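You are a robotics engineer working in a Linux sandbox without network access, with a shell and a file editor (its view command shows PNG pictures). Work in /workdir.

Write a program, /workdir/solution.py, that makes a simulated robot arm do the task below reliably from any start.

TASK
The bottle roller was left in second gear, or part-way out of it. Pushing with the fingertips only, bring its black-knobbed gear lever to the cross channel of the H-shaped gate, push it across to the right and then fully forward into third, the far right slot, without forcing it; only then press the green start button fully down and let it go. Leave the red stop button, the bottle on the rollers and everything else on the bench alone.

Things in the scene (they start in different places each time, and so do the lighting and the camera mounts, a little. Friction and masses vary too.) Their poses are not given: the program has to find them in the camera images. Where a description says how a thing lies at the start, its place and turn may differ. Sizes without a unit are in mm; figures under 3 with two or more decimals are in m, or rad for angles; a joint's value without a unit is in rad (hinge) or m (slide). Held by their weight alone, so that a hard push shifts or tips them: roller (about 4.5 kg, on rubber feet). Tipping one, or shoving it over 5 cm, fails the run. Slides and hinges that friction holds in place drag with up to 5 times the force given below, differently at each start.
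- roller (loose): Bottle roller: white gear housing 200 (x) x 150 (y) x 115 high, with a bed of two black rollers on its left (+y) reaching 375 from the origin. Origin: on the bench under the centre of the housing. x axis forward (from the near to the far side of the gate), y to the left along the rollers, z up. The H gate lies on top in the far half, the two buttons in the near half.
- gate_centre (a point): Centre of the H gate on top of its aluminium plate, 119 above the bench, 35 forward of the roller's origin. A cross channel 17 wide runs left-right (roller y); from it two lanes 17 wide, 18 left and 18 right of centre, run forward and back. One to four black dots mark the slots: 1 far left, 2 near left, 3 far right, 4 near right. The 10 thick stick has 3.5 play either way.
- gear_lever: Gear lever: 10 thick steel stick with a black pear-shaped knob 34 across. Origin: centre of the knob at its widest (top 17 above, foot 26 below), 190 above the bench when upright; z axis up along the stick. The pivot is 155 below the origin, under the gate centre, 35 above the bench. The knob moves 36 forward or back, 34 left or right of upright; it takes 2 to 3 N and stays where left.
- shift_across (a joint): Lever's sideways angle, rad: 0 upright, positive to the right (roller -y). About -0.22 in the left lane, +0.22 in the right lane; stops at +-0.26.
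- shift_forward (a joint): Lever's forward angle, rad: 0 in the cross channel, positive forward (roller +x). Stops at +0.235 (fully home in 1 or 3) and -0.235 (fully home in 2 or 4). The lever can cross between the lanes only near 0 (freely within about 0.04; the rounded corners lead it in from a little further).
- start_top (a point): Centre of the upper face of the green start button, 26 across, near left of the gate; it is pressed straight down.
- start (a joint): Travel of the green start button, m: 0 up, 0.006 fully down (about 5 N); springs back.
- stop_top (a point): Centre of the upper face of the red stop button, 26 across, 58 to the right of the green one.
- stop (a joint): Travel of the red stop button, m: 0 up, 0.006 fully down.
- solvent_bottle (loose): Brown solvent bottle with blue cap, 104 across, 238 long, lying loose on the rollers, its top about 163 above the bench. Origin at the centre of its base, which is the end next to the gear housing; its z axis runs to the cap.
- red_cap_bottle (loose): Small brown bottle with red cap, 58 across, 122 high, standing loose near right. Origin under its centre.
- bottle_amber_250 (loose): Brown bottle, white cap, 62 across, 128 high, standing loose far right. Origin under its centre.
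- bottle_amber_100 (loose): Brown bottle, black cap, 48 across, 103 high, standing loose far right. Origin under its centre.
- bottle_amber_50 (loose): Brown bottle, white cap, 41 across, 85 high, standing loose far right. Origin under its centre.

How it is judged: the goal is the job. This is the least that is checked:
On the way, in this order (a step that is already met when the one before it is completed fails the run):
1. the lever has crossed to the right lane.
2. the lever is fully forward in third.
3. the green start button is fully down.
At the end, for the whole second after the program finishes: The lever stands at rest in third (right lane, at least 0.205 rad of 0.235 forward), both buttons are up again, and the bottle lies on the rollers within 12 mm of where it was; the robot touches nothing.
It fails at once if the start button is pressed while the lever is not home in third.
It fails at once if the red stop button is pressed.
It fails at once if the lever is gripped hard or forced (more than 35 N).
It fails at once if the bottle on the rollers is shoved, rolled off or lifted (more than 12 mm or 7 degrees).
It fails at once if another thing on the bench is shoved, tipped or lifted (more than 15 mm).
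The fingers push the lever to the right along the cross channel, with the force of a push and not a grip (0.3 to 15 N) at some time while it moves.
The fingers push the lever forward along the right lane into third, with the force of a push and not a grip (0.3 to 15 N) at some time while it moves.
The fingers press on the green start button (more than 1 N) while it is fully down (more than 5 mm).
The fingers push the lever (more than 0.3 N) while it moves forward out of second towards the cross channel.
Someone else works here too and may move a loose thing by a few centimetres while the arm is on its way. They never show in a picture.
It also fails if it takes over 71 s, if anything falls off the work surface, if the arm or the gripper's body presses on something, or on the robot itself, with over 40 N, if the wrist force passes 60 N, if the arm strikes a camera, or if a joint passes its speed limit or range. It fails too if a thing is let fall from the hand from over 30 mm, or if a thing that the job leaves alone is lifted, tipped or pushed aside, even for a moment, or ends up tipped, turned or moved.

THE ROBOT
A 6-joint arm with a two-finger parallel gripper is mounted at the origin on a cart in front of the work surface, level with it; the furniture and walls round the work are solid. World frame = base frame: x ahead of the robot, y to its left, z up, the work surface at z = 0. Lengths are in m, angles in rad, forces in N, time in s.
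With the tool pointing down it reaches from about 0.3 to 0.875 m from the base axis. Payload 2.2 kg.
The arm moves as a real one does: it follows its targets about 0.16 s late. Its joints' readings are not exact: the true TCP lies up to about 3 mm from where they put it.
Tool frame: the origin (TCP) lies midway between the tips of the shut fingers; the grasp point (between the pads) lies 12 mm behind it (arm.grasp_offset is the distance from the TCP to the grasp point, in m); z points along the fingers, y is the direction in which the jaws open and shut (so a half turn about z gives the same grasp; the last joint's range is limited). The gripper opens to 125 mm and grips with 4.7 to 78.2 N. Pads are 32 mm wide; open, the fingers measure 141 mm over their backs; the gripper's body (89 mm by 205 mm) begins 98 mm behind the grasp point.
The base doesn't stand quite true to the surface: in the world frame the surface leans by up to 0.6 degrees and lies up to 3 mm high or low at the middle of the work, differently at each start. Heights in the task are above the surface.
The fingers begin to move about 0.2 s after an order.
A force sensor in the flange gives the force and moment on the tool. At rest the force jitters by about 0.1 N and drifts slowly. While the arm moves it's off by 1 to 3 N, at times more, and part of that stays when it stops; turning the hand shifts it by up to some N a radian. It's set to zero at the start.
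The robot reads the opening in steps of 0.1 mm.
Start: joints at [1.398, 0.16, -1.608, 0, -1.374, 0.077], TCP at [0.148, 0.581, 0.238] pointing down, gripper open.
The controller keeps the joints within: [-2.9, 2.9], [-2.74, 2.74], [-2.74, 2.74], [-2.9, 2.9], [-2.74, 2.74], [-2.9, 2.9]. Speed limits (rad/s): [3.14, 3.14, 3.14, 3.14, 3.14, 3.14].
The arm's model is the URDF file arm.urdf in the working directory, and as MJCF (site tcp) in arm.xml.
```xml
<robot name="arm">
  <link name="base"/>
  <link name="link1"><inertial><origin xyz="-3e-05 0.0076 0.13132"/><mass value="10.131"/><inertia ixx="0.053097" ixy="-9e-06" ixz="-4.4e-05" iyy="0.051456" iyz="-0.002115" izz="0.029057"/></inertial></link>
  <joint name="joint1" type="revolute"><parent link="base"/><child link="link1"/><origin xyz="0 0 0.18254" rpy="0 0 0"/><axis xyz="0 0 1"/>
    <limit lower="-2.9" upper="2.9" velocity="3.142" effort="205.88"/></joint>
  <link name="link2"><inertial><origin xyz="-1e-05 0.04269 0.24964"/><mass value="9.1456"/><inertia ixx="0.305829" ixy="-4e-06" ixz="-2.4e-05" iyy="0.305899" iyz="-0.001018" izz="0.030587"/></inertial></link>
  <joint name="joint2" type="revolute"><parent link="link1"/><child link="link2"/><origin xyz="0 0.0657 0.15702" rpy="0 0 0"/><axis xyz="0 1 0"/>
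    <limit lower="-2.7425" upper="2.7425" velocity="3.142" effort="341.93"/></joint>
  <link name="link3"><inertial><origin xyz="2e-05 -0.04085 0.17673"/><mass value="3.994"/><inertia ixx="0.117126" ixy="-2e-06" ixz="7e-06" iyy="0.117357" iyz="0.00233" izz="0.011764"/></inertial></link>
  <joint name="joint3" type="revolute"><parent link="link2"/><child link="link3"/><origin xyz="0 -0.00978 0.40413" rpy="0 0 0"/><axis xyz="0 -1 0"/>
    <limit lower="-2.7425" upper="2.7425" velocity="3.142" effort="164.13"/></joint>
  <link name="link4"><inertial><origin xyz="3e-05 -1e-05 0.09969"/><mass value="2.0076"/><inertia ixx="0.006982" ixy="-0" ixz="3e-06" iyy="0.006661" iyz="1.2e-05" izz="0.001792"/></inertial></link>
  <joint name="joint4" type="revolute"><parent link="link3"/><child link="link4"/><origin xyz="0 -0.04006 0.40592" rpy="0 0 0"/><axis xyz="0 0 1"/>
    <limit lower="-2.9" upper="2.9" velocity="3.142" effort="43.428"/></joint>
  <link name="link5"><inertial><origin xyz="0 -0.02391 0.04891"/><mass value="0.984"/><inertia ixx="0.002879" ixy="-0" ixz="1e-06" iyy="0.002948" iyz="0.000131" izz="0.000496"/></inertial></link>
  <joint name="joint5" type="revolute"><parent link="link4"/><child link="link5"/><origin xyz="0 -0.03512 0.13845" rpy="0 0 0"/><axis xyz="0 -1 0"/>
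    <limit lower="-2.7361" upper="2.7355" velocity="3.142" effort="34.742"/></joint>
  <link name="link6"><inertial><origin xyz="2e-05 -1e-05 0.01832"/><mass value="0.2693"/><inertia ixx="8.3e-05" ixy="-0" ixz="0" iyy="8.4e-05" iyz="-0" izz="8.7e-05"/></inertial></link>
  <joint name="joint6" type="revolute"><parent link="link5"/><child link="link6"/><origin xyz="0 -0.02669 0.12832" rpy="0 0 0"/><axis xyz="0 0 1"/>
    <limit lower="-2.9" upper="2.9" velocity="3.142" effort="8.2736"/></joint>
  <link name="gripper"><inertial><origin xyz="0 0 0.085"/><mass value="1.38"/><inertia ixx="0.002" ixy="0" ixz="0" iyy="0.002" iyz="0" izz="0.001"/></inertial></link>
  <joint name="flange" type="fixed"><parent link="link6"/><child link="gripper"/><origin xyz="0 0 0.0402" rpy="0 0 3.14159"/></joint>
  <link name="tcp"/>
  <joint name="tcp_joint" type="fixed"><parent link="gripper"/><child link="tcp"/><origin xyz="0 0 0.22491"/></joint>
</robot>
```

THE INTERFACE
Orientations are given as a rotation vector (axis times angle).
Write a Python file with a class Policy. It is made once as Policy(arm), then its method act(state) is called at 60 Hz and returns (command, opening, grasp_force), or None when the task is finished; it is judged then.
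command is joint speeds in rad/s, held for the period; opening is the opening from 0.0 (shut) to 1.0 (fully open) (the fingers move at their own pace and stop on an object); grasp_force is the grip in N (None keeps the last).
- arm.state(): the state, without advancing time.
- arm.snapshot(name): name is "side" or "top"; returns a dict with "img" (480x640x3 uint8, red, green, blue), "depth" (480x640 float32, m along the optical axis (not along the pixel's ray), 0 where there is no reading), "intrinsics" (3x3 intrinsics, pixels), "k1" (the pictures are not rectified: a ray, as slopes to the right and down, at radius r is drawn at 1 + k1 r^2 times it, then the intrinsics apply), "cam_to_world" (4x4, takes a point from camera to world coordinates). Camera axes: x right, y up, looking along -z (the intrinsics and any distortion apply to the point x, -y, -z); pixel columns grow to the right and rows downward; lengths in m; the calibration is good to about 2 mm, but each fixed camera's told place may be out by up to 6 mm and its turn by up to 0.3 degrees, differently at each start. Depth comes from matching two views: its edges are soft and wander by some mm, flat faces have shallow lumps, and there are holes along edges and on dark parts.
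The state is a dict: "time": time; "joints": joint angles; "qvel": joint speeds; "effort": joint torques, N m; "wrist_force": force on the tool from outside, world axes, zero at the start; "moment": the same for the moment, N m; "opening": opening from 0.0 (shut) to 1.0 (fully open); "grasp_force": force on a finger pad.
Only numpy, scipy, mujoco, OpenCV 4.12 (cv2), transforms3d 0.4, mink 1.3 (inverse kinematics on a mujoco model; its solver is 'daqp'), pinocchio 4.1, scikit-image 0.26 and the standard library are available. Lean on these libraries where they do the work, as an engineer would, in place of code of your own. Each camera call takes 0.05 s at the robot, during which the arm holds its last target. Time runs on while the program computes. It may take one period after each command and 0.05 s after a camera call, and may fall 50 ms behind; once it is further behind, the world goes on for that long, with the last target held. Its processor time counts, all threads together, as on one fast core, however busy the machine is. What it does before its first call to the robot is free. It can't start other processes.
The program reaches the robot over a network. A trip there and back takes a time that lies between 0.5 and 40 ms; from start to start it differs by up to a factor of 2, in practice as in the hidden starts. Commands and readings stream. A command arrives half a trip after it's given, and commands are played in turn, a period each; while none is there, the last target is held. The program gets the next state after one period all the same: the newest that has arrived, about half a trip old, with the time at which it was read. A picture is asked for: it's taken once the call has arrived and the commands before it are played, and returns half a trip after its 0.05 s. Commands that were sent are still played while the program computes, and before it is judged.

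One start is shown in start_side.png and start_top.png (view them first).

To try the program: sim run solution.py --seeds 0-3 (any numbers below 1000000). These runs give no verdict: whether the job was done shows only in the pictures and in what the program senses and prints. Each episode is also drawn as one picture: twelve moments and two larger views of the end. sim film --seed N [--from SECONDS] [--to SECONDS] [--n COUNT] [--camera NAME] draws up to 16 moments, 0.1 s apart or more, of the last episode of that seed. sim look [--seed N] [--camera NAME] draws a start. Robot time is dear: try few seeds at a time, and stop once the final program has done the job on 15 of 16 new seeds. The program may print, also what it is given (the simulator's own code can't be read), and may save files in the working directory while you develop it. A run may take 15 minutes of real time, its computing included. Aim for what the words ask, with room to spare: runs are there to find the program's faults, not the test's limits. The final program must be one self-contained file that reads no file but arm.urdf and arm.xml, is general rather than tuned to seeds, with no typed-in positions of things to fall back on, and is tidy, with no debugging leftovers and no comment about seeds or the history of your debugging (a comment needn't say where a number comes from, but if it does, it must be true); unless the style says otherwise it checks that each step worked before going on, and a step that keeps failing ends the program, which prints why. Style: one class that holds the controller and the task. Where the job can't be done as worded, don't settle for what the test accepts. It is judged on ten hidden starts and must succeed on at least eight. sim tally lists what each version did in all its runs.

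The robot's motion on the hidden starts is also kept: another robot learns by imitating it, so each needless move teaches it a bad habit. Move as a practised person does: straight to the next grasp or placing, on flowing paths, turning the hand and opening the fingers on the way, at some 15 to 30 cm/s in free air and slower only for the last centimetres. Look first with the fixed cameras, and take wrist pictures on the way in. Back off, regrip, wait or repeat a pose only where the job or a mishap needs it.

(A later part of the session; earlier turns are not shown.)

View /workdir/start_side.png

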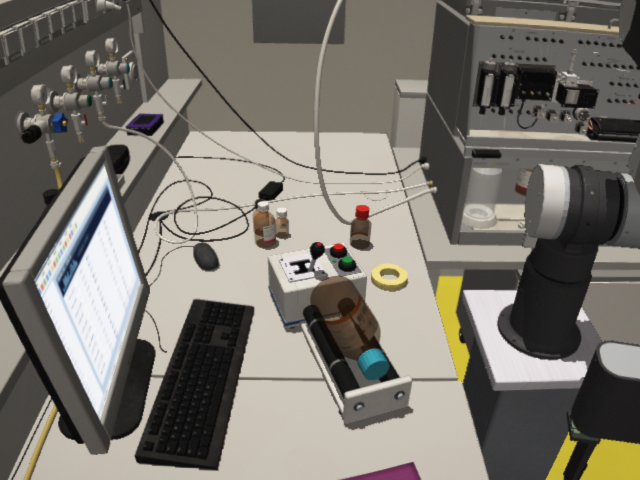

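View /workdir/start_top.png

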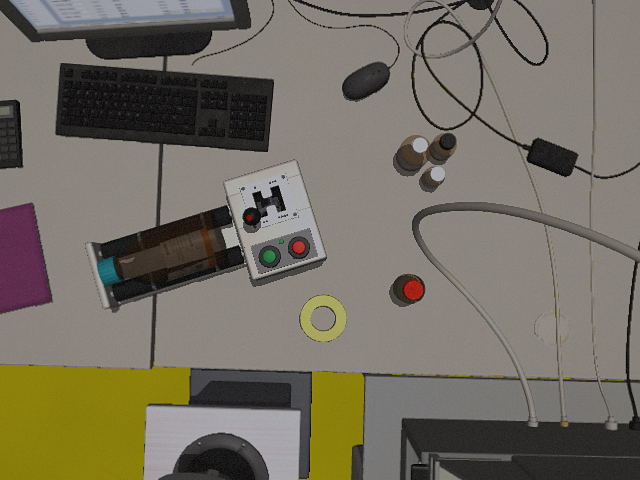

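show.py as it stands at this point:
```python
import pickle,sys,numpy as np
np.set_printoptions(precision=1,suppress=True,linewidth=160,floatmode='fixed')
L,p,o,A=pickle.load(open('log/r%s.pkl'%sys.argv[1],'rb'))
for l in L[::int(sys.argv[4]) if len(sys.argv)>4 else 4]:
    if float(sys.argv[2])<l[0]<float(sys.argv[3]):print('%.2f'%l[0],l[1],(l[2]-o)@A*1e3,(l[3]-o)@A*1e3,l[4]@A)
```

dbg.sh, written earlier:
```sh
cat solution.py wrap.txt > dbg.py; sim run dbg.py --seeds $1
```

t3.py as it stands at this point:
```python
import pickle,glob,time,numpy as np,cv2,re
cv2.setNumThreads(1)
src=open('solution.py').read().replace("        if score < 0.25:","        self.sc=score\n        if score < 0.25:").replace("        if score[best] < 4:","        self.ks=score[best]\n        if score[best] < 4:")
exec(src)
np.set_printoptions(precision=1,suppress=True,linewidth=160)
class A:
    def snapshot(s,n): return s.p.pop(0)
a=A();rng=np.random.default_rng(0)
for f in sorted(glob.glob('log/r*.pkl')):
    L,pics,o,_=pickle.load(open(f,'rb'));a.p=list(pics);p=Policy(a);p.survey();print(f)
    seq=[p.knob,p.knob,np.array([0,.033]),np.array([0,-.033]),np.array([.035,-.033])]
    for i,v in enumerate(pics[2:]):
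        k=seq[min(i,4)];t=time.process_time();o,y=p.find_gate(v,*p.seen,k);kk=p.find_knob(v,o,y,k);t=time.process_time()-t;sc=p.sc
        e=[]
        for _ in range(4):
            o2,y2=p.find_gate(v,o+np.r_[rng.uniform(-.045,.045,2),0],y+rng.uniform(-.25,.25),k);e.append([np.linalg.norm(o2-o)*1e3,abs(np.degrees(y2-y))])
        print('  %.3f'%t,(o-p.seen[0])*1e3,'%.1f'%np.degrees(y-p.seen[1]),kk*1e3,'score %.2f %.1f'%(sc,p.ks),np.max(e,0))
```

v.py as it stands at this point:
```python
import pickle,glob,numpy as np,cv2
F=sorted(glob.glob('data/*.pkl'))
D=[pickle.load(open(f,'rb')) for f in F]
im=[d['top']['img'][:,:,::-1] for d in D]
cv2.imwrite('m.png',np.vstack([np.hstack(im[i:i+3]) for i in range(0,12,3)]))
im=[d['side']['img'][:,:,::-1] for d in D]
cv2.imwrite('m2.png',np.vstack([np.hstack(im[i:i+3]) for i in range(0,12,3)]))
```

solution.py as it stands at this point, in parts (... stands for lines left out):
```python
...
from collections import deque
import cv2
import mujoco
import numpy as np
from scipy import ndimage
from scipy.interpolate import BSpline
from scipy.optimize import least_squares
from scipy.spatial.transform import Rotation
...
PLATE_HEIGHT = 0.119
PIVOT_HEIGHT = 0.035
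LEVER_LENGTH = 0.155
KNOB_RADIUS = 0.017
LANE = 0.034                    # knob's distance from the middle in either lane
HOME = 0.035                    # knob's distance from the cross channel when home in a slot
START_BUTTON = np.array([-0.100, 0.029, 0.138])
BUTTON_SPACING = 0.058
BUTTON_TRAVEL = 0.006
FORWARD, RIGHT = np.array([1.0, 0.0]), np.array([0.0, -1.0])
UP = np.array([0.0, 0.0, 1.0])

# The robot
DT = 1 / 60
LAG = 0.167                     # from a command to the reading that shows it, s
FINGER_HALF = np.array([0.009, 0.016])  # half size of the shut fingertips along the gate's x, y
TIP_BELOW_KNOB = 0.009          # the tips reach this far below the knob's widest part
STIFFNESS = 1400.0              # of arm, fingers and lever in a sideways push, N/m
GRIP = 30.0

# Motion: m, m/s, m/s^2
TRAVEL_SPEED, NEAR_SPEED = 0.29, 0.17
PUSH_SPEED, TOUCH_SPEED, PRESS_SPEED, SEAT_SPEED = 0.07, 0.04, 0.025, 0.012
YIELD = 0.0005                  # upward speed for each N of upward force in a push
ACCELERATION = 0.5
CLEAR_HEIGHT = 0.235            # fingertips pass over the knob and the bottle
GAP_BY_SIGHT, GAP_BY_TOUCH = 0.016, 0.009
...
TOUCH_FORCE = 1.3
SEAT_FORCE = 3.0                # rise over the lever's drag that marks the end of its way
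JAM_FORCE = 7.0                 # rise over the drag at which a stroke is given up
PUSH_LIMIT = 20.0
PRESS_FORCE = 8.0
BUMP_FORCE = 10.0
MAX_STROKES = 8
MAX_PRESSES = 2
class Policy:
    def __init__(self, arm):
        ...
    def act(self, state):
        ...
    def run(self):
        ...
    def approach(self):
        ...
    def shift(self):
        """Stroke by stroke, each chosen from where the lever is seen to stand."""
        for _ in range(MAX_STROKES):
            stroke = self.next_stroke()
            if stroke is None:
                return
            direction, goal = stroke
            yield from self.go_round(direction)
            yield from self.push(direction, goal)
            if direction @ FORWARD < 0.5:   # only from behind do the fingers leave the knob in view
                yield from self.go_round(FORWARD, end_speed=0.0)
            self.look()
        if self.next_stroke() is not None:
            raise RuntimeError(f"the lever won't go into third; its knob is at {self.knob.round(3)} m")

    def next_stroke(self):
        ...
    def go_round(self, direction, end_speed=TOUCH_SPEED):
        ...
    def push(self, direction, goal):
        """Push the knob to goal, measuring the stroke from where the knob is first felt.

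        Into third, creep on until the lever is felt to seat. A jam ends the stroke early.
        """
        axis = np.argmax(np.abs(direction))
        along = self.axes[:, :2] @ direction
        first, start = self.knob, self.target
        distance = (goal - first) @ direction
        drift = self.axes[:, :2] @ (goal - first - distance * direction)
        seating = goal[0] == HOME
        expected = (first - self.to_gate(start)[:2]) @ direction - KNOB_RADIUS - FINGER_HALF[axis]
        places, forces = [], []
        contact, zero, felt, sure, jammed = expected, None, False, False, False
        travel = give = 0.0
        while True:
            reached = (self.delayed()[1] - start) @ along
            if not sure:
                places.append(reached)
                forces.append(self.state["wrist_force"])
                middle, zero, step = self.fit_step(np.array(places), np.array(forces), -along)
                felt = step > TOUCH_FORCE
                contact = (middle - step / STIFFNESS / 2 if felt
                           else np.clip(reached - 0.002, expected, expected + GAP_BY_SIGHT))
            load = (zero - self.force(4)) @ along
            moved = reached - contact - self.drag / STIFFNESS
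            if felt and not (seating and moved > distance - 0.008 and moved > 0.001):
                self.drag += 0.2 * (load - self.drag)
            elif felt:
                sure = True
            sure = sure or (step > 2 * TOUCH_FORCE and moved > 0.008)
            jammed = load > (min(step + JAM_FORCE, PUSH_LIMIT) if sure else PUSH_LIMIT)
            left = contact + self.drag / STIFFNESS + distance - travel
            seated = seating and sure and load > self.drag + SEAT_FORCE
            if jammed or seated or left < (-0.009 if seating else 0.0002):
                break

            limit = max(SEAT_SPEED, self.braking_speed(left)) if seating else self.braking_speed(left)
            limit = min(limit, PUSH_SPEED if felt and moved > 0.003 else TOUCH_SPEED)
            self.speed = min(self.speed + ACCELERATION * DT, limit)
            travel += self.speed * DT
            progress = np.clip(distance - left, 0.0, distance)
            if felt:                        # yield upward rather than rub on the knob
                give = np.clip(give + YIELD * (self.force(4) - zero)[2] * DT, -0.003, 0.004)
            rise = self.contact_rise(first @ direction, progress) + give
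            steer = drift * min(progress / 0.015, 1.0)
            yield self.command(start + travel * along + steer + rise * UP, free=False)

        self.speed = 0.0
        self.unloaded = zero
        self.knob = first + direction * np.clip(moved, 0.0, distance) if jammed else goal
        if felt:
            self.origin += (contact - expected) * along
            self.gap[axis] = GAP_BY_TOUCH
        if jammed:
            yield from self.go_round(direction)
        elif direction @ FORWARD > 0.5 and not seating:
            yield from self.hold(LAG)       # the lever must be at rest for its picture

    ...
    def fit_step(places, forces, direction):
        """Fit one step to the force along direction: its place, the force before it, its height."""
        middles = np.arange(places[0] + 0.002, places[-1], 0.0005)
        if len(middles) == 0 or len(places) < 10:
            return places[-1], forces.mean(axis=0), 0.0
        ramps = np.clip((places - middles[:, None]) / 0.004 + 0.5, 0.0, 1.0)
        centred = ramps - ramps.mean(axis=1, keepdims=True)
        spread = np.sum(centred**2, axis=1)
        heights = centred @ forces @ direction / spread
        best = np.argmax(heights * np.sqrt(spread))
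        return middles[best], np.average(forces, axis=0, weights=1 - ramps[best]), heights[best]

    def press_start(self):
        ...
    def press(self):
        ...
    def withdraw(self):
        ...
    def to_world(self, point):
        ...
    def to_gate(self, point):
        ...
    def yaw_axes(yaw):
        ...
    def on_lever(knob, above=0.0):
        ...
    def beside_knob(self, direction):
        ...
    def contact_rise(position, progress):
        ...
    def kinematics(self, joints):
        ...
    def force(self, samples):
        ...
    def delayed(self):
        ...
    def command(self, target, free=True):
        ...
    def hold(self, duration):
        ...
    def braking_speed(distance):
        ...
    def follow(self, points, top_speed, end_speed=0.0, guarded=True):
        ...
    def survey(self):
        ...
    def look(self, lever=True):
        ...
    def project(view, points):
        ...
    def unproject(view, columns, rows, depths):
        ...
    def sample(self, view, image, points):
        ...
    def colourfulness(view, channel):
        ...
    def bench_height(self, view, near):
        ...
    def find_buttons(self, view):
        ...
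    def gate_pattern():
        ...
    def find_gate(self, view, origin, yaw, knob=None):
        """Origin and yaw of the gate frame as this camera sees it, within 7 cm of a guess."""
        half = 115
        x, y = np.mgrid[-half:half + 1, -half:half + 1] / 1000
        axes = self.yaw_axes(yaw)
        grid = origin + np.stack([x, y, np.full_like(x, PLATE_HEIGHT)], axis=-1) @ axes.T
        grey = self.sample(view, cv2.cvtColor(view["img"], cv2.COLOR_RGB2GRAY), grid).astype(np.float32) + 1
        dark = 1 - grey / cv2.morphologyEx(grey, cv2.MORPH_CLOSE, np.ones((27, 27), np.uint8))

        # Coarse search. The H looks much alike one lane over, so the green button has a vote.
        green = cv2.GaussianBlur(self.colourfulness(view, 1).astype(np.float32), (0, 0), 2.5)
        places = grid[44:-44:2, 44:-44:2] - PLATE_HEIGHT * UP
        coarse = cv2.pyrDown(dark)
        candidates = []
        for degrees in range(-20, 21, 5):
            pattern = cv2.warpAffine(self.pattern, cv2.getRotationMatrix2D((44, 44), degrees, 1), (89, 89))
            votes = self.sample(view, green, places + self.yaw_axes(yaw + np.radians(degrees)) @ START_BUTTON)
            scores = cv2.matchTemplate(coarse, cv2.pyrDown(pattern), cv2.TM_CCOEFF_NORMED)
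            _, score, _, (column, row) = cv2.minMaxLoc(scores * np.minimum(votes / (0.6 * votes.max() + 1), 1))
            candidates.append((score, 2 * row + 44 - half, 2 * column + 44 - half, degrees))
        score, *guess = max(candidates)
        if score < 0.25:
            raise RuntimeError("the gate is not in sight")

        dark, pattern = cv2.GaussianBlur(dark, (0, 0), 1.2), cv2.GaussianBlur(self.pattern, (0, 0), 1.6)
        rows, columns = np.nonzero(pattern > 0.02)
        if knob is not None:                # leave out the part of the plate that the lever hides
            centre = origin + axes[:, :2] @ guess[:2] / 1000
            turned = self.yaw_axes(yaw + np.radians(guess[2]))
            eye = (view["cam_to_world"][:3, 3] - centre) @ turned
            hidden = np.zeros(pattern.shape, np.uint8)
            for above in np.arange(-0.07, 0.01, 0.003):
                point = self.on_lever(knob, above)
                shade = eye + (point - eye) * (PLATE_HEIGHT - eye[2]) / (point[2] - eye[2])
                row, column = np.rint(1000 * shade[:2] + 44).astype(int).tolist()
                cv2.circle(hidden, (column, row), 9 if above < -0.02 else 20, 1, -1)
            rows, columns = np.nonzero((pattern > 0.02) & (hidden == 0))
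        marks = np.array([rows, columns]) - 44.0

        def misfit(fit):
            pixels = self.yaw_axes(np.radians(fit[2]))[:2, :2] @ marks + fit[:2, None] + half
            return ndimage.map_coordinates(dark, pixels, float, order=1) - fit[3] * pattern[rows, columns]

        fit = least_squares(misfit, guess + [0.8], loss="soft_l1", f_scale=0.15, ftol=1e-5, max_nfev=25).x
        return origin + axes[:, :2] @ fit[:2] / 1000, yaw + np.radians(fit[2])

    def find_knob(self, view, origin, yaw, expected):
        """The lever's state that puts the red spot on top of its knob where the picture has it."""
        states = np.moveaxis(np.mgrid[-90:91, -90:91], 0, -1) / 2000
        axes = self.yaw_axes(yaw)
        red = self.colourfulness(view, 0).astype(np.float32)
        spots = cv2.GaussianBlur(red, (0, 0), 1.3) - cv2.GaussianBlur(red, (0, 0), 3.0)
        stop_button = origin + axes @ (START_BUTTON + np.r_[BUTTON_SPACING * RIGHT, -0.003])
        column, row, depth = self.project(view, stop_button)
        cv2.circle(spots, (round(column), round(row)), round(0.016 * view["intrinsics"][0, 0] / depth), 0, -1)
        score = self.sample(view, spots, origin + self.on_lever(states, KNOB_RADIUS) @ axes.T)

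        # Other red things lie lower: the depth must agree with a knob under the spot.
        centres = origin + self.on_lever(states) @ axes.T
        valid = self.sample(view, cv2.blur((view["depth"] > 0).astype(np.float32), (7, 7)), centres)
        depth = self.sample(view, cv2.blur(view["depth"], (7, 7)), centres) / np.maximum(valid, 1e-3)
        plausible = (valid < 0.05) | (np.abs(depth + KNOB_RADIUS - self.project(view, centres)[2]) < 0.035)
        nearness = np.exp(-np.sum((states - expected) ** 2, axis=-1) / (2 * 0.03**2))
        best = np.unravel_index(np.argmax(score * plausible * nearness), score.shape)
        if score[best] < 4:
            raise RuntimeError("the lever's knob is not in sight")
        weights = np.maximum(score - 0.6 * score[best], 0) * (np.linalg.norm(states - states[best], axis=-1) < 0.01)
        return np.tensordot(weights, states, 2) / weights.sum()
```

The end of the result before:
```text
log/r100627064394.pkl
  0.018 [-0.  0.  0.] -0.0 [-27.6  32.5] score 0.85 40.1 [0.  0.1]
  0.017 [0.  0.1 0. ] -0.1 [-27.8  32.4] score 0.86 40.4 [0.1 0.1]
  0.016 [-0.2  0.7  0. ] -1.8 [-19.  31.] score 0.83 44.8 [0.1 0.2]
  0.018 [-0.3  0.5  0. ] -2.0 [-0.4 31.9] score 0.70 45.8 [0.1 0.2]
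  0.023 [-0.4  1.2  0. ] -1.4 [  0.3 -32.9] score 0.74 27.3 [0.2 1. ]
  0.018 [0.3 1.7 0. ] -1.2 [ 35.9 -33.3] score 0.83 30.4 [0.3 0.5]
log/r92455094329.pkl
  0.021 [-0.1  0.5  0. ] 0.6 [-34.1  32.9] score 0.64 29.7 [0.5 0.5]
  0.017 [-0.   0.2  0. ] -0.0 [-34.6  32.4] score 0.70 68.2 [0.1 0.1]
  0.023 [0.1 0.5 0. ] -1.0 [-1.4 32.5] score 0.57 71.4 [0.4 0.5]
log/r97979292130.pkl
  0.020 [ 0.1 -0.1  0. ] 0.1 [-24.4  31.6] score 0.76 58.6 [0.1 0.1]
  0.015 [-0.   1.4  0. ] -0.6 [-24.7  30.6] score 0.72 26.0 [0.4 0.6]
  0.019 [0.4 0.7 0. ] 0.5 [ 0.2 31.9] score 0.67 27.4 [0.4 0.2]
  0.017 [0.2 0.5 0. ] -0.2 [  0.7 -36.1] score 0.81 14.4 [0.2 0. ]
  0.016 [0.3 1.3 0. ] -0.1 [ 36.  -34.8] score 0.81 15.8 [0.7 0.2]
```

```bash
cd /workdir; sh dbg.sh 1-5
```

```text
seed 1: ran (14.82 s)
  peaks (forces smoothed over 0.04 s; joint_speed as a share of its limit): {'wrist_N': 14.49, 'joint_speed': 0.39}
  printed:
    2.79 look d [0. 0. 0.] yaw 29.4 knob [-28.5  32.6] [-28.5  32.6]
    3.59 look d [0. 0. 0.] yaw 29.4 knob [-28.5  32.6] [-28.5  32.6]
    4.99 push [1. 0.] corr [2.8 0.  0. ] Fmid [-8.  -0.5  2.8] Fend [-7.1  2.   4.2] drag 6.9
    4.99 look d [0. 0. 0.] yaw 29.4 knob [ 0.  32.6] [-1.4 31.6]
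    7.58 push [ 0. -1.] corr [-0.  -0.9  0. ] Fmid [-2.   8.1  4.5] Fend [-1.7  5.5  2.1] drag 5.8
    8.49 look d [0. 0. 0.] yaw 29.4 knob [  0. -34.] [ -3.3 -31.7]
    10.42 push [1. 0.] corr [2.1 0.  0. ] Fmid [-6.1 -3.2  0.6] Fend [-11.5  -3.7   0.4] drag 8.8
    10.42 look d [0. 0. 0.] yaw 29.4 knob [ 35.  -31.7] [ 35.3 -31.4]
    12.68 press depth 5.1 [-102.    28.5  130.9]
    13.47 look d [0. 0. 0.] yaw 29.4 knob [ 35.3 -31.4] [ 36.2 -29.9]
    Done: the lever is in third and the start button has been pressed.
    log 231646182546 origin [541.1 -85.4   0.1]
seed 2: ran (14.77 s)
  peaks (forces smoothed over 0.04 s; joint_speed as a share of its limit): {'wrist_N': 14.35, 'joint_speed': 0.23}
  printed:
    2.96 look d [0. 0. 0.] yaw -5.1 knob [-35.1  33.6] [-35.1  33.6]
    3.77 look d [0. 0. 0.] yaw -5.1 knob [-35.1  33.6] [-35.1  33.6]
    5.06 push [1. 0.] corr [-4.2  0.   0. ] Fmid [-8.9  2.3  6.3] Fend [-7.3  4.   2.8] drag 7.0
    5.06 look d [0. 0. 0.] yaw -5.1 knob [ 0.  33.6] [-2.9 32.9]
    7.65 push [ 0. -1.] corr [ 0.  -0.7  0. ] Fmid [-2.   5.1  4.1] Fend [-1.8  3.6 -0.8] drag 3.9
    8.55 look d [0. 0. 0.] yaw -5.1 knob [  0. -34.] [ -3.1 -34.4]
    10.40 push [1. 0.] corr [2.3 0.  0. ] Fmid [-5.7  0.5  3.2] Fend [-9.7  0.4  1.9] drag 6.0
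    10.40 look d [0. 0. 0.] yaw -5.1 knob [ 35.  -34.4] [ 35.6 -33.6]
    12.64 press depth 5.3 [-101.7   29.   131.8]
    13.43 look d [0. 0. 0.] yaw -5.1 knob [ 35.6 -33.6] [ 35.6 -33.6]
    Done: the lever is in third and the start button has been pressed.
    log 233871680538 origin [ 584.8 -137.4   -1.2]
seed 3: ran (14.82 s)
  peaks (forces smoothed over 0.04 s; joint_speed as a share of its limit): {'wrist_N': 14.15, 'joint_speed': 0.25}
  printed:
    2.76 look d [0. 0. 0.] yaw -0.3 knob [-34.1  31.9] [-34.1  31.9]
    3.58 look d [0. 0. 0.] yaw -0.3 knob [-34.1  31.9] [-34.1  31.9]
    5.04 push [1. 0.] corr [ 3. -0.  0.] Fmid [-8.7  1.8  4.4] Fend [-6.1  3.   3.3] drag 7.6
    5.04 look d [0. 0. 0.] yaw -0.3 knob [ 0.  31.9] [-1.6 32.2]
    7.47 push [ 0. -1.] corr [0.  3.5 0. ] Fmid [-2.   2.3  0.1] Fend [-2.   1.8 -2. ] drag 1.7
    8.36 look d [0. 0. 0.] yaw -0.3 knob [  0. -34.] [ -1.4 -36.2]
    10.22 push [1. 0.] corr [ 1.2 -0.   0. ] Fmid [-6.  -0.6  3.7] Fend [-10.1  -0.    2.2] drag 6.4
    10.22 look d [0. 0. 0.] yaw -0.3 knob [ 35.  -36.2] [ 35.7 -35.7]
    12.65 press depth 6.0 [-101.8   29.   127.5]
    13.47 look d [0. 0. 0.] yaw -0.3 knob [ 35.7 -35.7] [ 35.9 -34.2]
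    Done: the lever is in third and the start button has been pressed.
    log 231154161564 origin [581.2 -65.9   1. ]
seed 4: ran (18.68 s)
  peaks (forces smoothed over 0.04 s; joint_speed as a share of its limit): {'wrist_N': 11.33, 'joint_speed': 0.31}
  printed:
    2.62 look d [0. 0. 0.] yaw 14.5 knob [-32.2  31.5] [-32.2  31.5]
    3.42 look d [0. 0. 0.] yaw 14.5 knob [-32.2  31.5] [-32.2  31.5]
    4.86 push [1. 0.] corr [ 3.2 -0.   0. ] Fmid [-8.1 -0.7  1.1] Fend [-7.   2.9  4.8] drag 7.0
    4.86 look d [0. 0. 0.] yaw 14.5 knob [ 0.  31.5] [-2.9 30.9]
    7.35 push [ 0. -1.] corr [0.  3.3 0. ] Fmid [-2.   8.7  3.5] Fend [-0.7  5.9  1.8] drag 5.2
    8.27 look d [0. 0. 0.] yaw 14.5 knob [  0. -34.] [ 17.7 -38.5]
    9.80 push [1. 0.] corr [-14.6  -0.    0. ] Fmid [-0.1 -0.1  0.1] Fend [-0.1 -0.5 -1.1] drag 2.4
    9.80 look d [0. 0. 0.] yaw 14.5 knob [ 35.  -38.5] [ 21.4 -38.9]
    12.28 push [1. 0.] corr [17.9  0.   0. ] Fmid [-5.2  0.1  1.7] Fend [-9.1  0.5  1.9] drag 6.3
    12.28 look d [0. 0. 0.] yaw 14.5 knob [ 35.  -38.9] [ 29.2 -41.3]
    13.54 push [1. 0.] corr [ 5.6 -0.   0. ] Fmid [-0.  -0.1 -0.7] Fend [-7.3 -2.   3.1] drag 3.5
    13.54 look d [0. 0. 0.] yaw 14.5 knob [ 35.  -41.3] [ 29.1 -41.2]
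    14.51 push [1. 0.] corr [-0.1  0.   0. ] Fmid [-0.8 -0.6 -1. ] Fend [-6.3 -0.3  3.6] drag 2.5
    14.51 look d [0. 0. 0.] yaw 14.5 knob [ 35.  -41.2] [ 28.6 -41.4]
    15.47 push [1. 0.] corr [1.2 0.  0. ] Fmid [ 0.1 -0.5 -0. ] Fend [-5.  -0.6  3.7] drag 1.6
    15.47 look d [0. 0. 0.] yaw 14.5 knob [ 35.  -41.4] [ 28.1 -41.1]
    16.42 push [1. 0.] corr [-0.8  0.   0. ] Fmid [-1.4  0.8 -0.2] Fend [-5.3 -0.1  3.8] drag 1.3
    16.42 look d [0. 0. 0.] yaw 14.5 knob [ 35.  -41.1] [ 28.2 -41.1]
    Stopped: the lever won't go into third; its knob is at [ 0. -0.] m
    log 239159878210 origin [579.8 -19.   -0.8]
seed 5: ran (14.72 s)
  peaks (forces smoothed over 0.04 s; joint_speed as a share of its limit): {'wrist_N': 14.73, 'joint_speed': 0.31}
  printed:
    2.74 look d [0. 0. 0.] yaw 10.8 knob [-35.2  34.5] [-35.2  34.5]
    3.56 look d [0. 0. 0.] yaw 10.8 knob [-35.2  34.5] [-35.2  34.5]
    5.03 push [1. 0.] corr [1.8 0.  0. ] Fmid [-7.7  1.9  4.8] Fend [-6.8  3.6  3.6] drag 7.4
    5.03 look d [0. 0. 0.] yaw 10.8 knob [ 0.  34.5] [-2.  34.5]
    7.55 push [ 0. -1.] corr [0.  2.8 0. ] Fmid [-2.3  4.2  2.4] Fend [-1.8  3.1 -2.1] drag 2.4
    8.45 look d [0. 0. 0.] yaw 10.8 knob [  0. -34.] [ -1.3 -33.8]
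    10.32 push [1. 0.] corr [ 1.4 -0.   0. ] Fmid [-6.8 -1.7  2.6] Fend [-9.6 -2.5  0.6] drag 6.5
    10.32 look d [0. 0. 0.] yaw 10.8 knob [ 35.  -33.8] [ 35.7 -32.9]
    12.58 press depth 6.0 [-101.4   28.9  131.8]
    13.37 look d [0. 0. 0.] yaw 10.8 knob [ 35.7 -32.9] [ 36.  -29.8]
    Done: the lever is in third and the start button has been pressed.
    log 248771644525 origin [547.9 -84.4  -1. ]
seed 1 drawn, picture: /workdir/pics/film_23_1.png
seed 2 drawn, picture: /workdir/pics/film_23_2.png
seed 3 drawn, picture: /workdir/pics/film_23_3.png
seed 4 drawn, picture: /workdir/pics/film_23_4.png
seed 5 drawn, picture: /workdir/pics/film_23_5.png
5 run
```

```bash
cd /workdir; python3 show.py 239159878210 8 10 3; python3 - <<'E'
import pickle,cv2,numpy as np
from solution import Policy
L,p,o,A=pickle.load(open('log/r239159878210.pkl','rb'))
u,v,_=Policy.project(p[1],o+[0,0,.16]);u=int(u);v=int(v)
cv2.imwrite('m.png',np.hstack([cv2.resize(x['img'][v-55:v+35,u-40:u+40,::-1],None,fx=6,fy=6,interpolation=cv2.INTER_CUBIC) for x in p[4:8]]))
E
```

View /workdir/m.png

```text
8.02 go [-40.1  -0.3 178.2] [-45.9 -18.6 177.2] [0.9 0.2 0.9]
8.07 go [-42.3  -4.8 178.0] [-46.2 -24.5 177.2] [ 0.8 -0.9 -0.6]
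8.12 go [-43.9 -10.7 177.8] [-46.0 -29.0 177.2] [ 2.1 -1.1 -0.7]
8.17 go [-46.0 -16.9 177.3] [-45.3 -32.1 177.2] [ 0.1 -2.8  0.4]
8.22 go [-46.9 -22.5 176.5] [-44.4 -33.8 177.2] [ 1.1 -1.5 -0.3]
8.27 go [-47.0 -27.1 176.2] [-44.0 -34.1 177.2] [ 1.0 -1.4  0.3]
8.37 go [-45.4 -32.5 176.4] [-42.6 -34.4 177.0] [ 1.3 -1.2 -0.2]
8.42 go [-44.8 -33.3 176.5] [-39.9 -35.1 176.7] [ 0.6 -1.0 -0.3]
8.47 go [-43.8 -33.5 176.7] [-36.1 -36.1 176.2] [ 0.1 -0.0  0.0]
8.52 go [-42.0 -34.0 176.8] [-31.7 -37.2 175.7] [-0.6 -0.6 -0.3]
8.57 go [-39.3 -34.7 176.8] [-28.6 -38.0 175.3] [-0.5 -0.8 -0.6]
8.62 go [-35.9 -35.8 176.6] [-26.8 -38.5 175.1] [ 0.8 -1.6  0.9]
8.67 push [-34.2 -36.3 176.0] [-26.3 -38.5 175.1] [-2.7  0.5  4.5]
8.72 push [-33.0 -36.7 175.4] [-24.8 -38.5 175.1] [-5.8  1.9  6.7]
8.77 push [-31.7 -37.1 174.9] [-22.8 -38.5 175.1] [-5.5  1.4  6.4]
8.82 push [-30.3 -37.3 174.8] [-20.8 -38.5 174.9] [-6.1  2.0  7.1]
8.87 push [-28.7 -37.4 174.9] [-18.4 -38.5 174.8] [-6.0  2.6  6.6]
8.92 push [-26.9 -37.7 174.8] [-15.9 -38.5 174.6] [-5.7  2.8  6.3]
8.97 push [-24.9 -37.8 174.7] [-14.3 -38.5 174.4] [-4.8  2.1  6.4]
9.02 push [-22.4 -37.9 174.6] [-13.3 -38.5 174.3] [-5.1  1.8  6.3]
9.07 push [-20.2 -38.1 174.4] [-12.7 -38.5 174.3] [-5.2  1.8  6.8]
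9.12 push [-18.5 -38.2 174.2] [-12.1 -38.5 174.3] [-4.9  0.7  7.5]
9.17 push [-17.3 -38.3 174.1] [-11.5 -38.5 174.4] [-5.5  1.4  7.7]
9.22 push [-16.3 -38.3 174.0] [-10.9 -38.5 174.4] [-4.9  1.4  7.1]
9.27 push [-15.6 -38.3 174.0] [-10.3 -38.5 174.5] [-4.8  0.9  6.2]
9.32 push [-15.0 -38.3 174.0] [ -9.7 -38.5 174.5] [-5.3  1.2  5.8]
9.37 push [-14.4 -38.3 174.0] [ -9.1 -38.5 174.5] [-5.3  1.1  5.9]
9.42 push [-13.8 -38.3 174.0] [ -8.5 -38.5 174.5] [-5.3  1.5  5.4]
9.47 push [-13.2 -38.3 174.0] [ -7.9 -38.5 174.6] [-5.0  1.0  5.7]
9.52 push [-12.6 -38.3 174.0] [ -7.3 -38.5 174.6] [-4.8  0.8  5.6]
9.57 push [-12.1 -38.3 174.0] [ -6.7 -38.5 174.6] [-5.5  0.7  5.7]
9.62 push [-11.5 -38.2 174.0] [ -6.1 -38.5 174.6] [-5.2  0.6  5.4]
9.67 push [-10.9 -38.3 174.0] [ -5.5 -38.5 174.6] [-4.5  1.0  5.5]
9.72 push [-10.3 -38.2 173.9] [ -4.9 -38.5 174.6] [-5.0  1.0  5.1]
9.77 push [ -9.8 -38.2 173.9] [ -4.3 -38.5 174.6] [-5.3  1.0  4.9]
9.88 go [ -8.6 -38.2 173.9] [ -4.5 -38.5 174.6] [-5.6  0.9  5.1]
9.93 go [ -8.2 -38.2 173.8] [ -6.2 -38.6 174.6] [-5.1  1.1  5.2]
9.97 go [ -8.1 -38.2 173.8] [ -9.1 -38.6 174.6] [-4.9  1.0  5.2]
```

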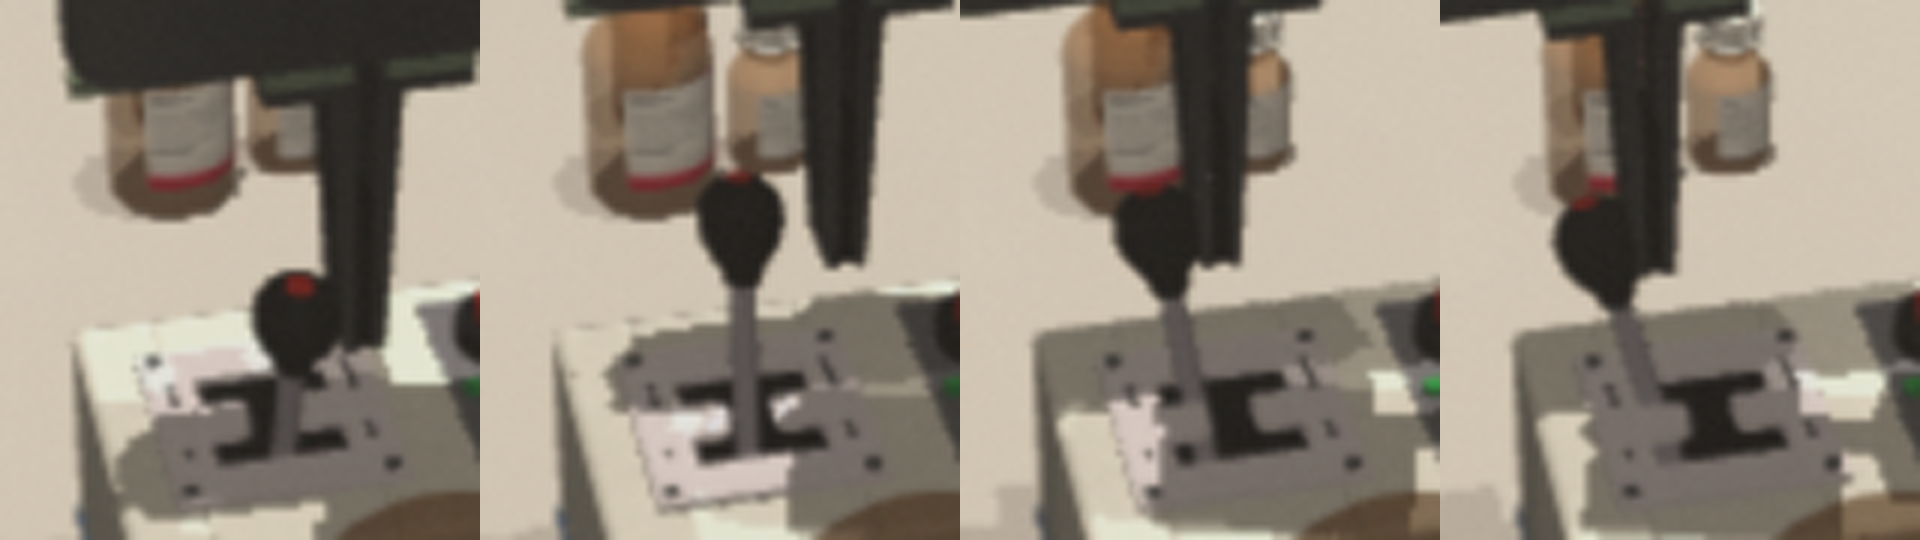

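```bash
cd /workdir; python3 - <<'E'
s=open('solution.py').read()
def rep(a,b):
    global s
    assert s.count(a)==1,a
    s=s.replace(a,b)
s=s[:s.index('    def find_knob')]+'''    def find_knob(self, view, origin, yaw, expected):
        """The lever's state whose knob best matches a dark, round outline in the picture."""
        states = np.moveaxis(np.mgrid[-45:46, -45:46], 0, -1) / 1000
        axes = self.yaw_axes(yaw)
        centres = origin + self.on_lever(states) @ axes.T
        light = np.log(view["img"].max(axis=2).astype(np.float32) + 10)
        sight = centres[45, 45] - view["cam_to_world"][:3, 3]
        across = np.cross(sight, view["cam_to_world"][:3, 1])
        upward = np.cross(across, sight)
        across, upward = across / np.linalg.norm(across), upward / np.linalg.norm(upward)
        contrasts = []
        for angle in np.radians(np.arange(0, 360, 15)):
            radial = np.cos(angle) * across + np.sin(angle) * upward
            if radial[2] > -0.35:           # lower down the knob narrows into its stick
                outside = self.sample(view, light, centres + (KNOB_RADIUS + 0.002) * radial)
                inside = self.sample(view, light, centres + (KNOB_RADIUS - 0.002) * radial)
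                contrasts.append(np.tanh((outside - inside) / 0.7))
        outline = np.mean(contrasts, axis=0)

        # Tell it from shadows and the buttons' rims by its red spot, its depth and where it should be.
        red = cv2.GaussianBlur(self.colourfulness(view, 0), (0, 0), 1.5).astype(np.float32)
        spot = np.minimum(self.sample(view, red, origin + self.on_lever(states, KNOB_RADIUS) @ axes.T) / 20, 1)
        valid = self.sample(view, cv2.blur((view["depth"] > 0).astype(np.float32), (7, 7)), centres)
        depth = self.sample(view, cv2.blur(view["depth"], (7, 7)), centres) / np.maximum(valid, 1e-3)
        plausible = (valid < 0.05) | (np.abs(depth + KNOB_RADIUS - self.project(view, centres)[2]) < 0.04)
        score = outline + 0.15 * spot + 0.3 * plausible - 2 * np.linalg.norm(states - expected, axis=-1)
        best = np.unravel_index(np.argmax(score), score.shape)
        if outline[best] < 0.2:
            raise RuntimeError("the lever's knob is not in sight")
        near = np.linalg.norm(states - states[best], axis=-1) < 0.006
        weights = np.maximum(outline - 0.85 * outline[best], 0) * near
        return np.tensordot(weights, states, 2) / weights.sum()
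'''
rep("contact = (middle - step / STIFFNESS / 2 if felt\n                           else","contact = (middle - RAMP / 2 if felt\n                           else")
rep("/ 0.004 + 0.5","/ RAMP + 0.5")
rep("places[0] + 0.002, places[-1]","places[0] + RAMP / 2, places[-1]")
rep("STIFFNESS = 1400.0 ","STIFFNESS = 1200.0 ")
rep("GRIP = 30.0","RAMP = 0.004                    # travel over which the force of a touch builds up, m\nGRIP = 30.0")
rep("its knob is at {self.knob.round(3)} m","its knob is at {np.rint(1000 * self.knob)} mm")
open('solution.py','w').write(s)
E
cat > t4.py <<'E'
import pickle,glob,time,numpy as np,cv2,re,sys
cv2.setNumThreads(1)
src=open('solution.py').read().replace("        if score < 0.25:","        self.sc=score\n        if score < 0.25:").replace("        if outline[best] < 0.2:","        self.ks=outline[best];self.mg=score[best]-score[np.linalg.norm(states-states[best],axis=-1)>.012].max()\n        if outline[best] < 0.2:")
exec(src)
np.set_printoptions(precision=1,suppress=True,linewidth=160)
class A:
    def snapshot(s,n): return s.p.pop(0)
a=A();T=[]
def draw(p,v,o,y,k):
    c=o+p.yaw_axes(y)@p.on_lever(k);u,w,d=p.project(v,c);U,W=int(u)-18,int(w)-18
    im=cv2.resize(v['img'][W:W+36,U:U+36,::-1],None,fx=4,fy=4,interpolation=cv2.INTER_CUBIC)
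    cv2.circle(im,(int((u-U+.5)*64),int((w-W+.5)*64)),int(.017*v['intrinsics'][0,0]/d*64),(0,255,255),1,cv2.LINE_AA,4);T.append(im)
if len(sys.argv)<2:
 for f in sorted(glob.glob('data/*.pkl')):
    d=pickle.load(open(f,'rb'));a.p=[d['top'],d['side']];p=Policy(a);p.survey();ks=p.ks,p.mg
    print(p.knob*1e3,'%.2f %.2f'%ks,p.find_knob(d['side'],*p.seen,p.knob)*1e3,'%.2f %.2f'%(p.ks,p.mg))
for f in sys.argv[1:] or sorted(glob.glob('log/r*.pkl')):
    L,pics,o,_=pickle.load(open(f,'rb'));a.p=list(pics);p=Policy(a);p.survey();print(f,p.knob*1e3,'%.2f %.2f'%(p.ks,p.mg))
    seq=[np.array([0,.033]),np.array([0,-.033]),np.array([.035,-.033])]
    for v in pics[2:4]: p.seen=p.find_gate(v,*p.seen,p.knob)
    for i,v in enumerate(pics[4:]):
        k=seq[min(i,2)];t=time.process_time();o,y=p.find_gate(v,*p.seen,k);y=p.seen[1];kk=p.find_knob(v,o,y,k);t=time.process_time()-t
        print('  %.3f'%t,(o-p.seen[0])*1e3,kk*1e3,'score %.2f %.2f %.2f'%(p.sc,p.ks,p.mg));draw(p,v,o,y,kk)
T+=[T[0]*0]*(-len(T)%12)
cv2.imwrite('m.png',np.vstack([np.hstack(T[i:i+12]) for i in range(0,len(T),12)]))
E
OMP_NUM_THREADS=1 python3 t4.py
```

View /workdir/m.png

```text
[-25.1  33.1] 0.93 0.79 [-25.2  30.9] 0.84 0.43
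[-29.1  33. ] 0.90 0.63 [-29.   33.3] 0.82 0.37
[-34.3  31.9] 0.93 0.74 [-33.9  31.5] 0.86 0.42
[-32.3  31.6] 0.95 0.76 [-33.3  29.4] 0.74 0.43
[-35.3  33.7] 0.97 0.82 [-35.   31.6] 0.84 0.45
[-30.4  32.4] 0.80 0.73 [-30.   31.6] 0.86 0.39
[-35.2  34.6] 0.97 0.81 [-35.6  33.8] 0.85 0.37
[-29.5  35.3] 0.96 0.87 [-29.   34.7] 0.78 0.60
[-23.6  31.7] 0.90 0.83 [-23.6  30.2] 0.77 0.37
[-21.9  33.7] 0.79 0.72 [-21.8  31.5] 0.62 0.41
[-33.8  31.5] 0.92 0.82 [-35.2  28.5] 0.69 0.41
[-20.9  36. ] 0.96 0.82 [-20.8  34.4] 0.82 0.54
log/r100627064394.pkl [-29.1  33. ] 0.90 0.63
  0.028 [-0.2  0.6  0. ] [-14.2  37.1] score 0.83 0.63 0.20
  0.026 [-0.3  0.4  0. ] [ 0.8 32.6] score 0.70 0.64 0.26
  0.034 [-0.5  1.2  0. ] [  2.1 -28.4] score 0.74 0.93 0.21
  0.028 [0.3 1.6 0. ] [ 37.8 -28.1] score 0.83 0.74 0.41
log/r231154161564.pkl [-34.3  31.9] 0.93 0.74
  0.027 [0.3 0.6 0. ] [-1.3 33.1] score 0.64 0.58 0.28
  0.027 [0.5 2.2 0. ] [ -1.1 -35.3] score 0.80 0.92 0.25
  0.028 [0.2 1.5 0. ] [ 32.7 -33.4] score 0.80 0.61 0.21
  0.026 [0.3 0.6 0. ] [ 35.1 -29.8] score 0.80 0.85 0.30
log/r231646182546.pkl [-29.1  33. ] 0.90 0.63
  0.027 [-0.4  0.5  0. ] [-1.9 32.3] score 0.70 0.60 0.23
  0.033 [-0.1  1.   0. ] [ -0.5 -27.7] score 0.67 0.93 0.28
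  0.028 [0.3 1.6 0. ] [ 38.9 -25.5] score 0.83 0.71 0.32
  0.024 [ 0.3 -0.   0. ] [ 38.7 -24.5] score 0.85 0.87 0.28
log/r233871680538.pkl [-35.3  33.7] 0.97 0.82
  0.025 [0.2 0.1 0. ] [-6.1 29.1] score 0.58 0.45 0.01
  0.026 [0.6 0.4 0. ] [ -3.5 -30.5] score 0.85 0.89 0.25
  0.027 [0.4 0.3 0. ] [ 32.9 -30.6] score 0.87 0.61 0.19
  0.027 [0.3 0.3 0. ] [ 35.8 -29.8] score 0.86 0.90 0.19
log/r239159878210.pkl [-32.3  31.6] 0.95 0.76
  0.030 [0.3 0.3 0. ] [-3.1 30.7] score 0.75 0.61 0.39
  0.027 [ 0.2 -0.4  0. ] [ -1.6 -29.5] score 0.88 0.75 0.32
  0.028 [0.2 0.5 0. ] [ 22.  -30.6] score 0.87 0.49 0.18
  0.028 [0.2 0.6 0. ] [ 37.7 -26.9] score 0.87 0.40 0.08
  0.026 [0.2 0.6 0. ] [ 37.2 -26.3] score 0.86 0.45 0.13
  0.027 [0.3 0.7 0. ] [ 37.1 -27.1] score 0.84 0.46 0.14
  0.028 [0.2 0.6 0. ] [ 37.2 -26.8] score 0.87 0.47 0.13
  0.028 [0.2 0.6 0. ] [ 37.2 -26.9] score 0.87 0.47 0.13
log/r248771644525.pkl [-35.2  34.6] 0.97 0.81
  0.025 [0.4 0.3 0. ] [-1.4 34.9] score 0.75 0.74 0.42
  0.027 [-0.2  0.5  0. ] [ -0.4 -30.2] score 0.85 0.94 0.35
  0.026 [0.2 0.6 0. ] [ 37.8 -29.8] score 0.85 0.64 0.30
  0.026 [ 0.1 -0.1  0. ] [ 36.6 -25.6] score 0.86 0.90 0.29
log/r92455094329.pkl [-35.3  33.7] 0.97 0.82
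  0.028 [0.1 0.2 0. ] [-3.8 29.2] score 0.57 0.42 0.02
log/r97979292130.pkl [-25.1  33.1] 0.93 0.79
  0.027 [ 0.5 -0.6  0. ] [-0.2 31.5] score 0.67 0.80 0.44
  0.027 [ 0.  -1.1  0. ] [  2.2 -32.7] score 0.82 0.94 0.36
  0.025 [ 0.7 -1.   0. ] [ 37.4 -32. ] score 0.81 0.76 0.35
```

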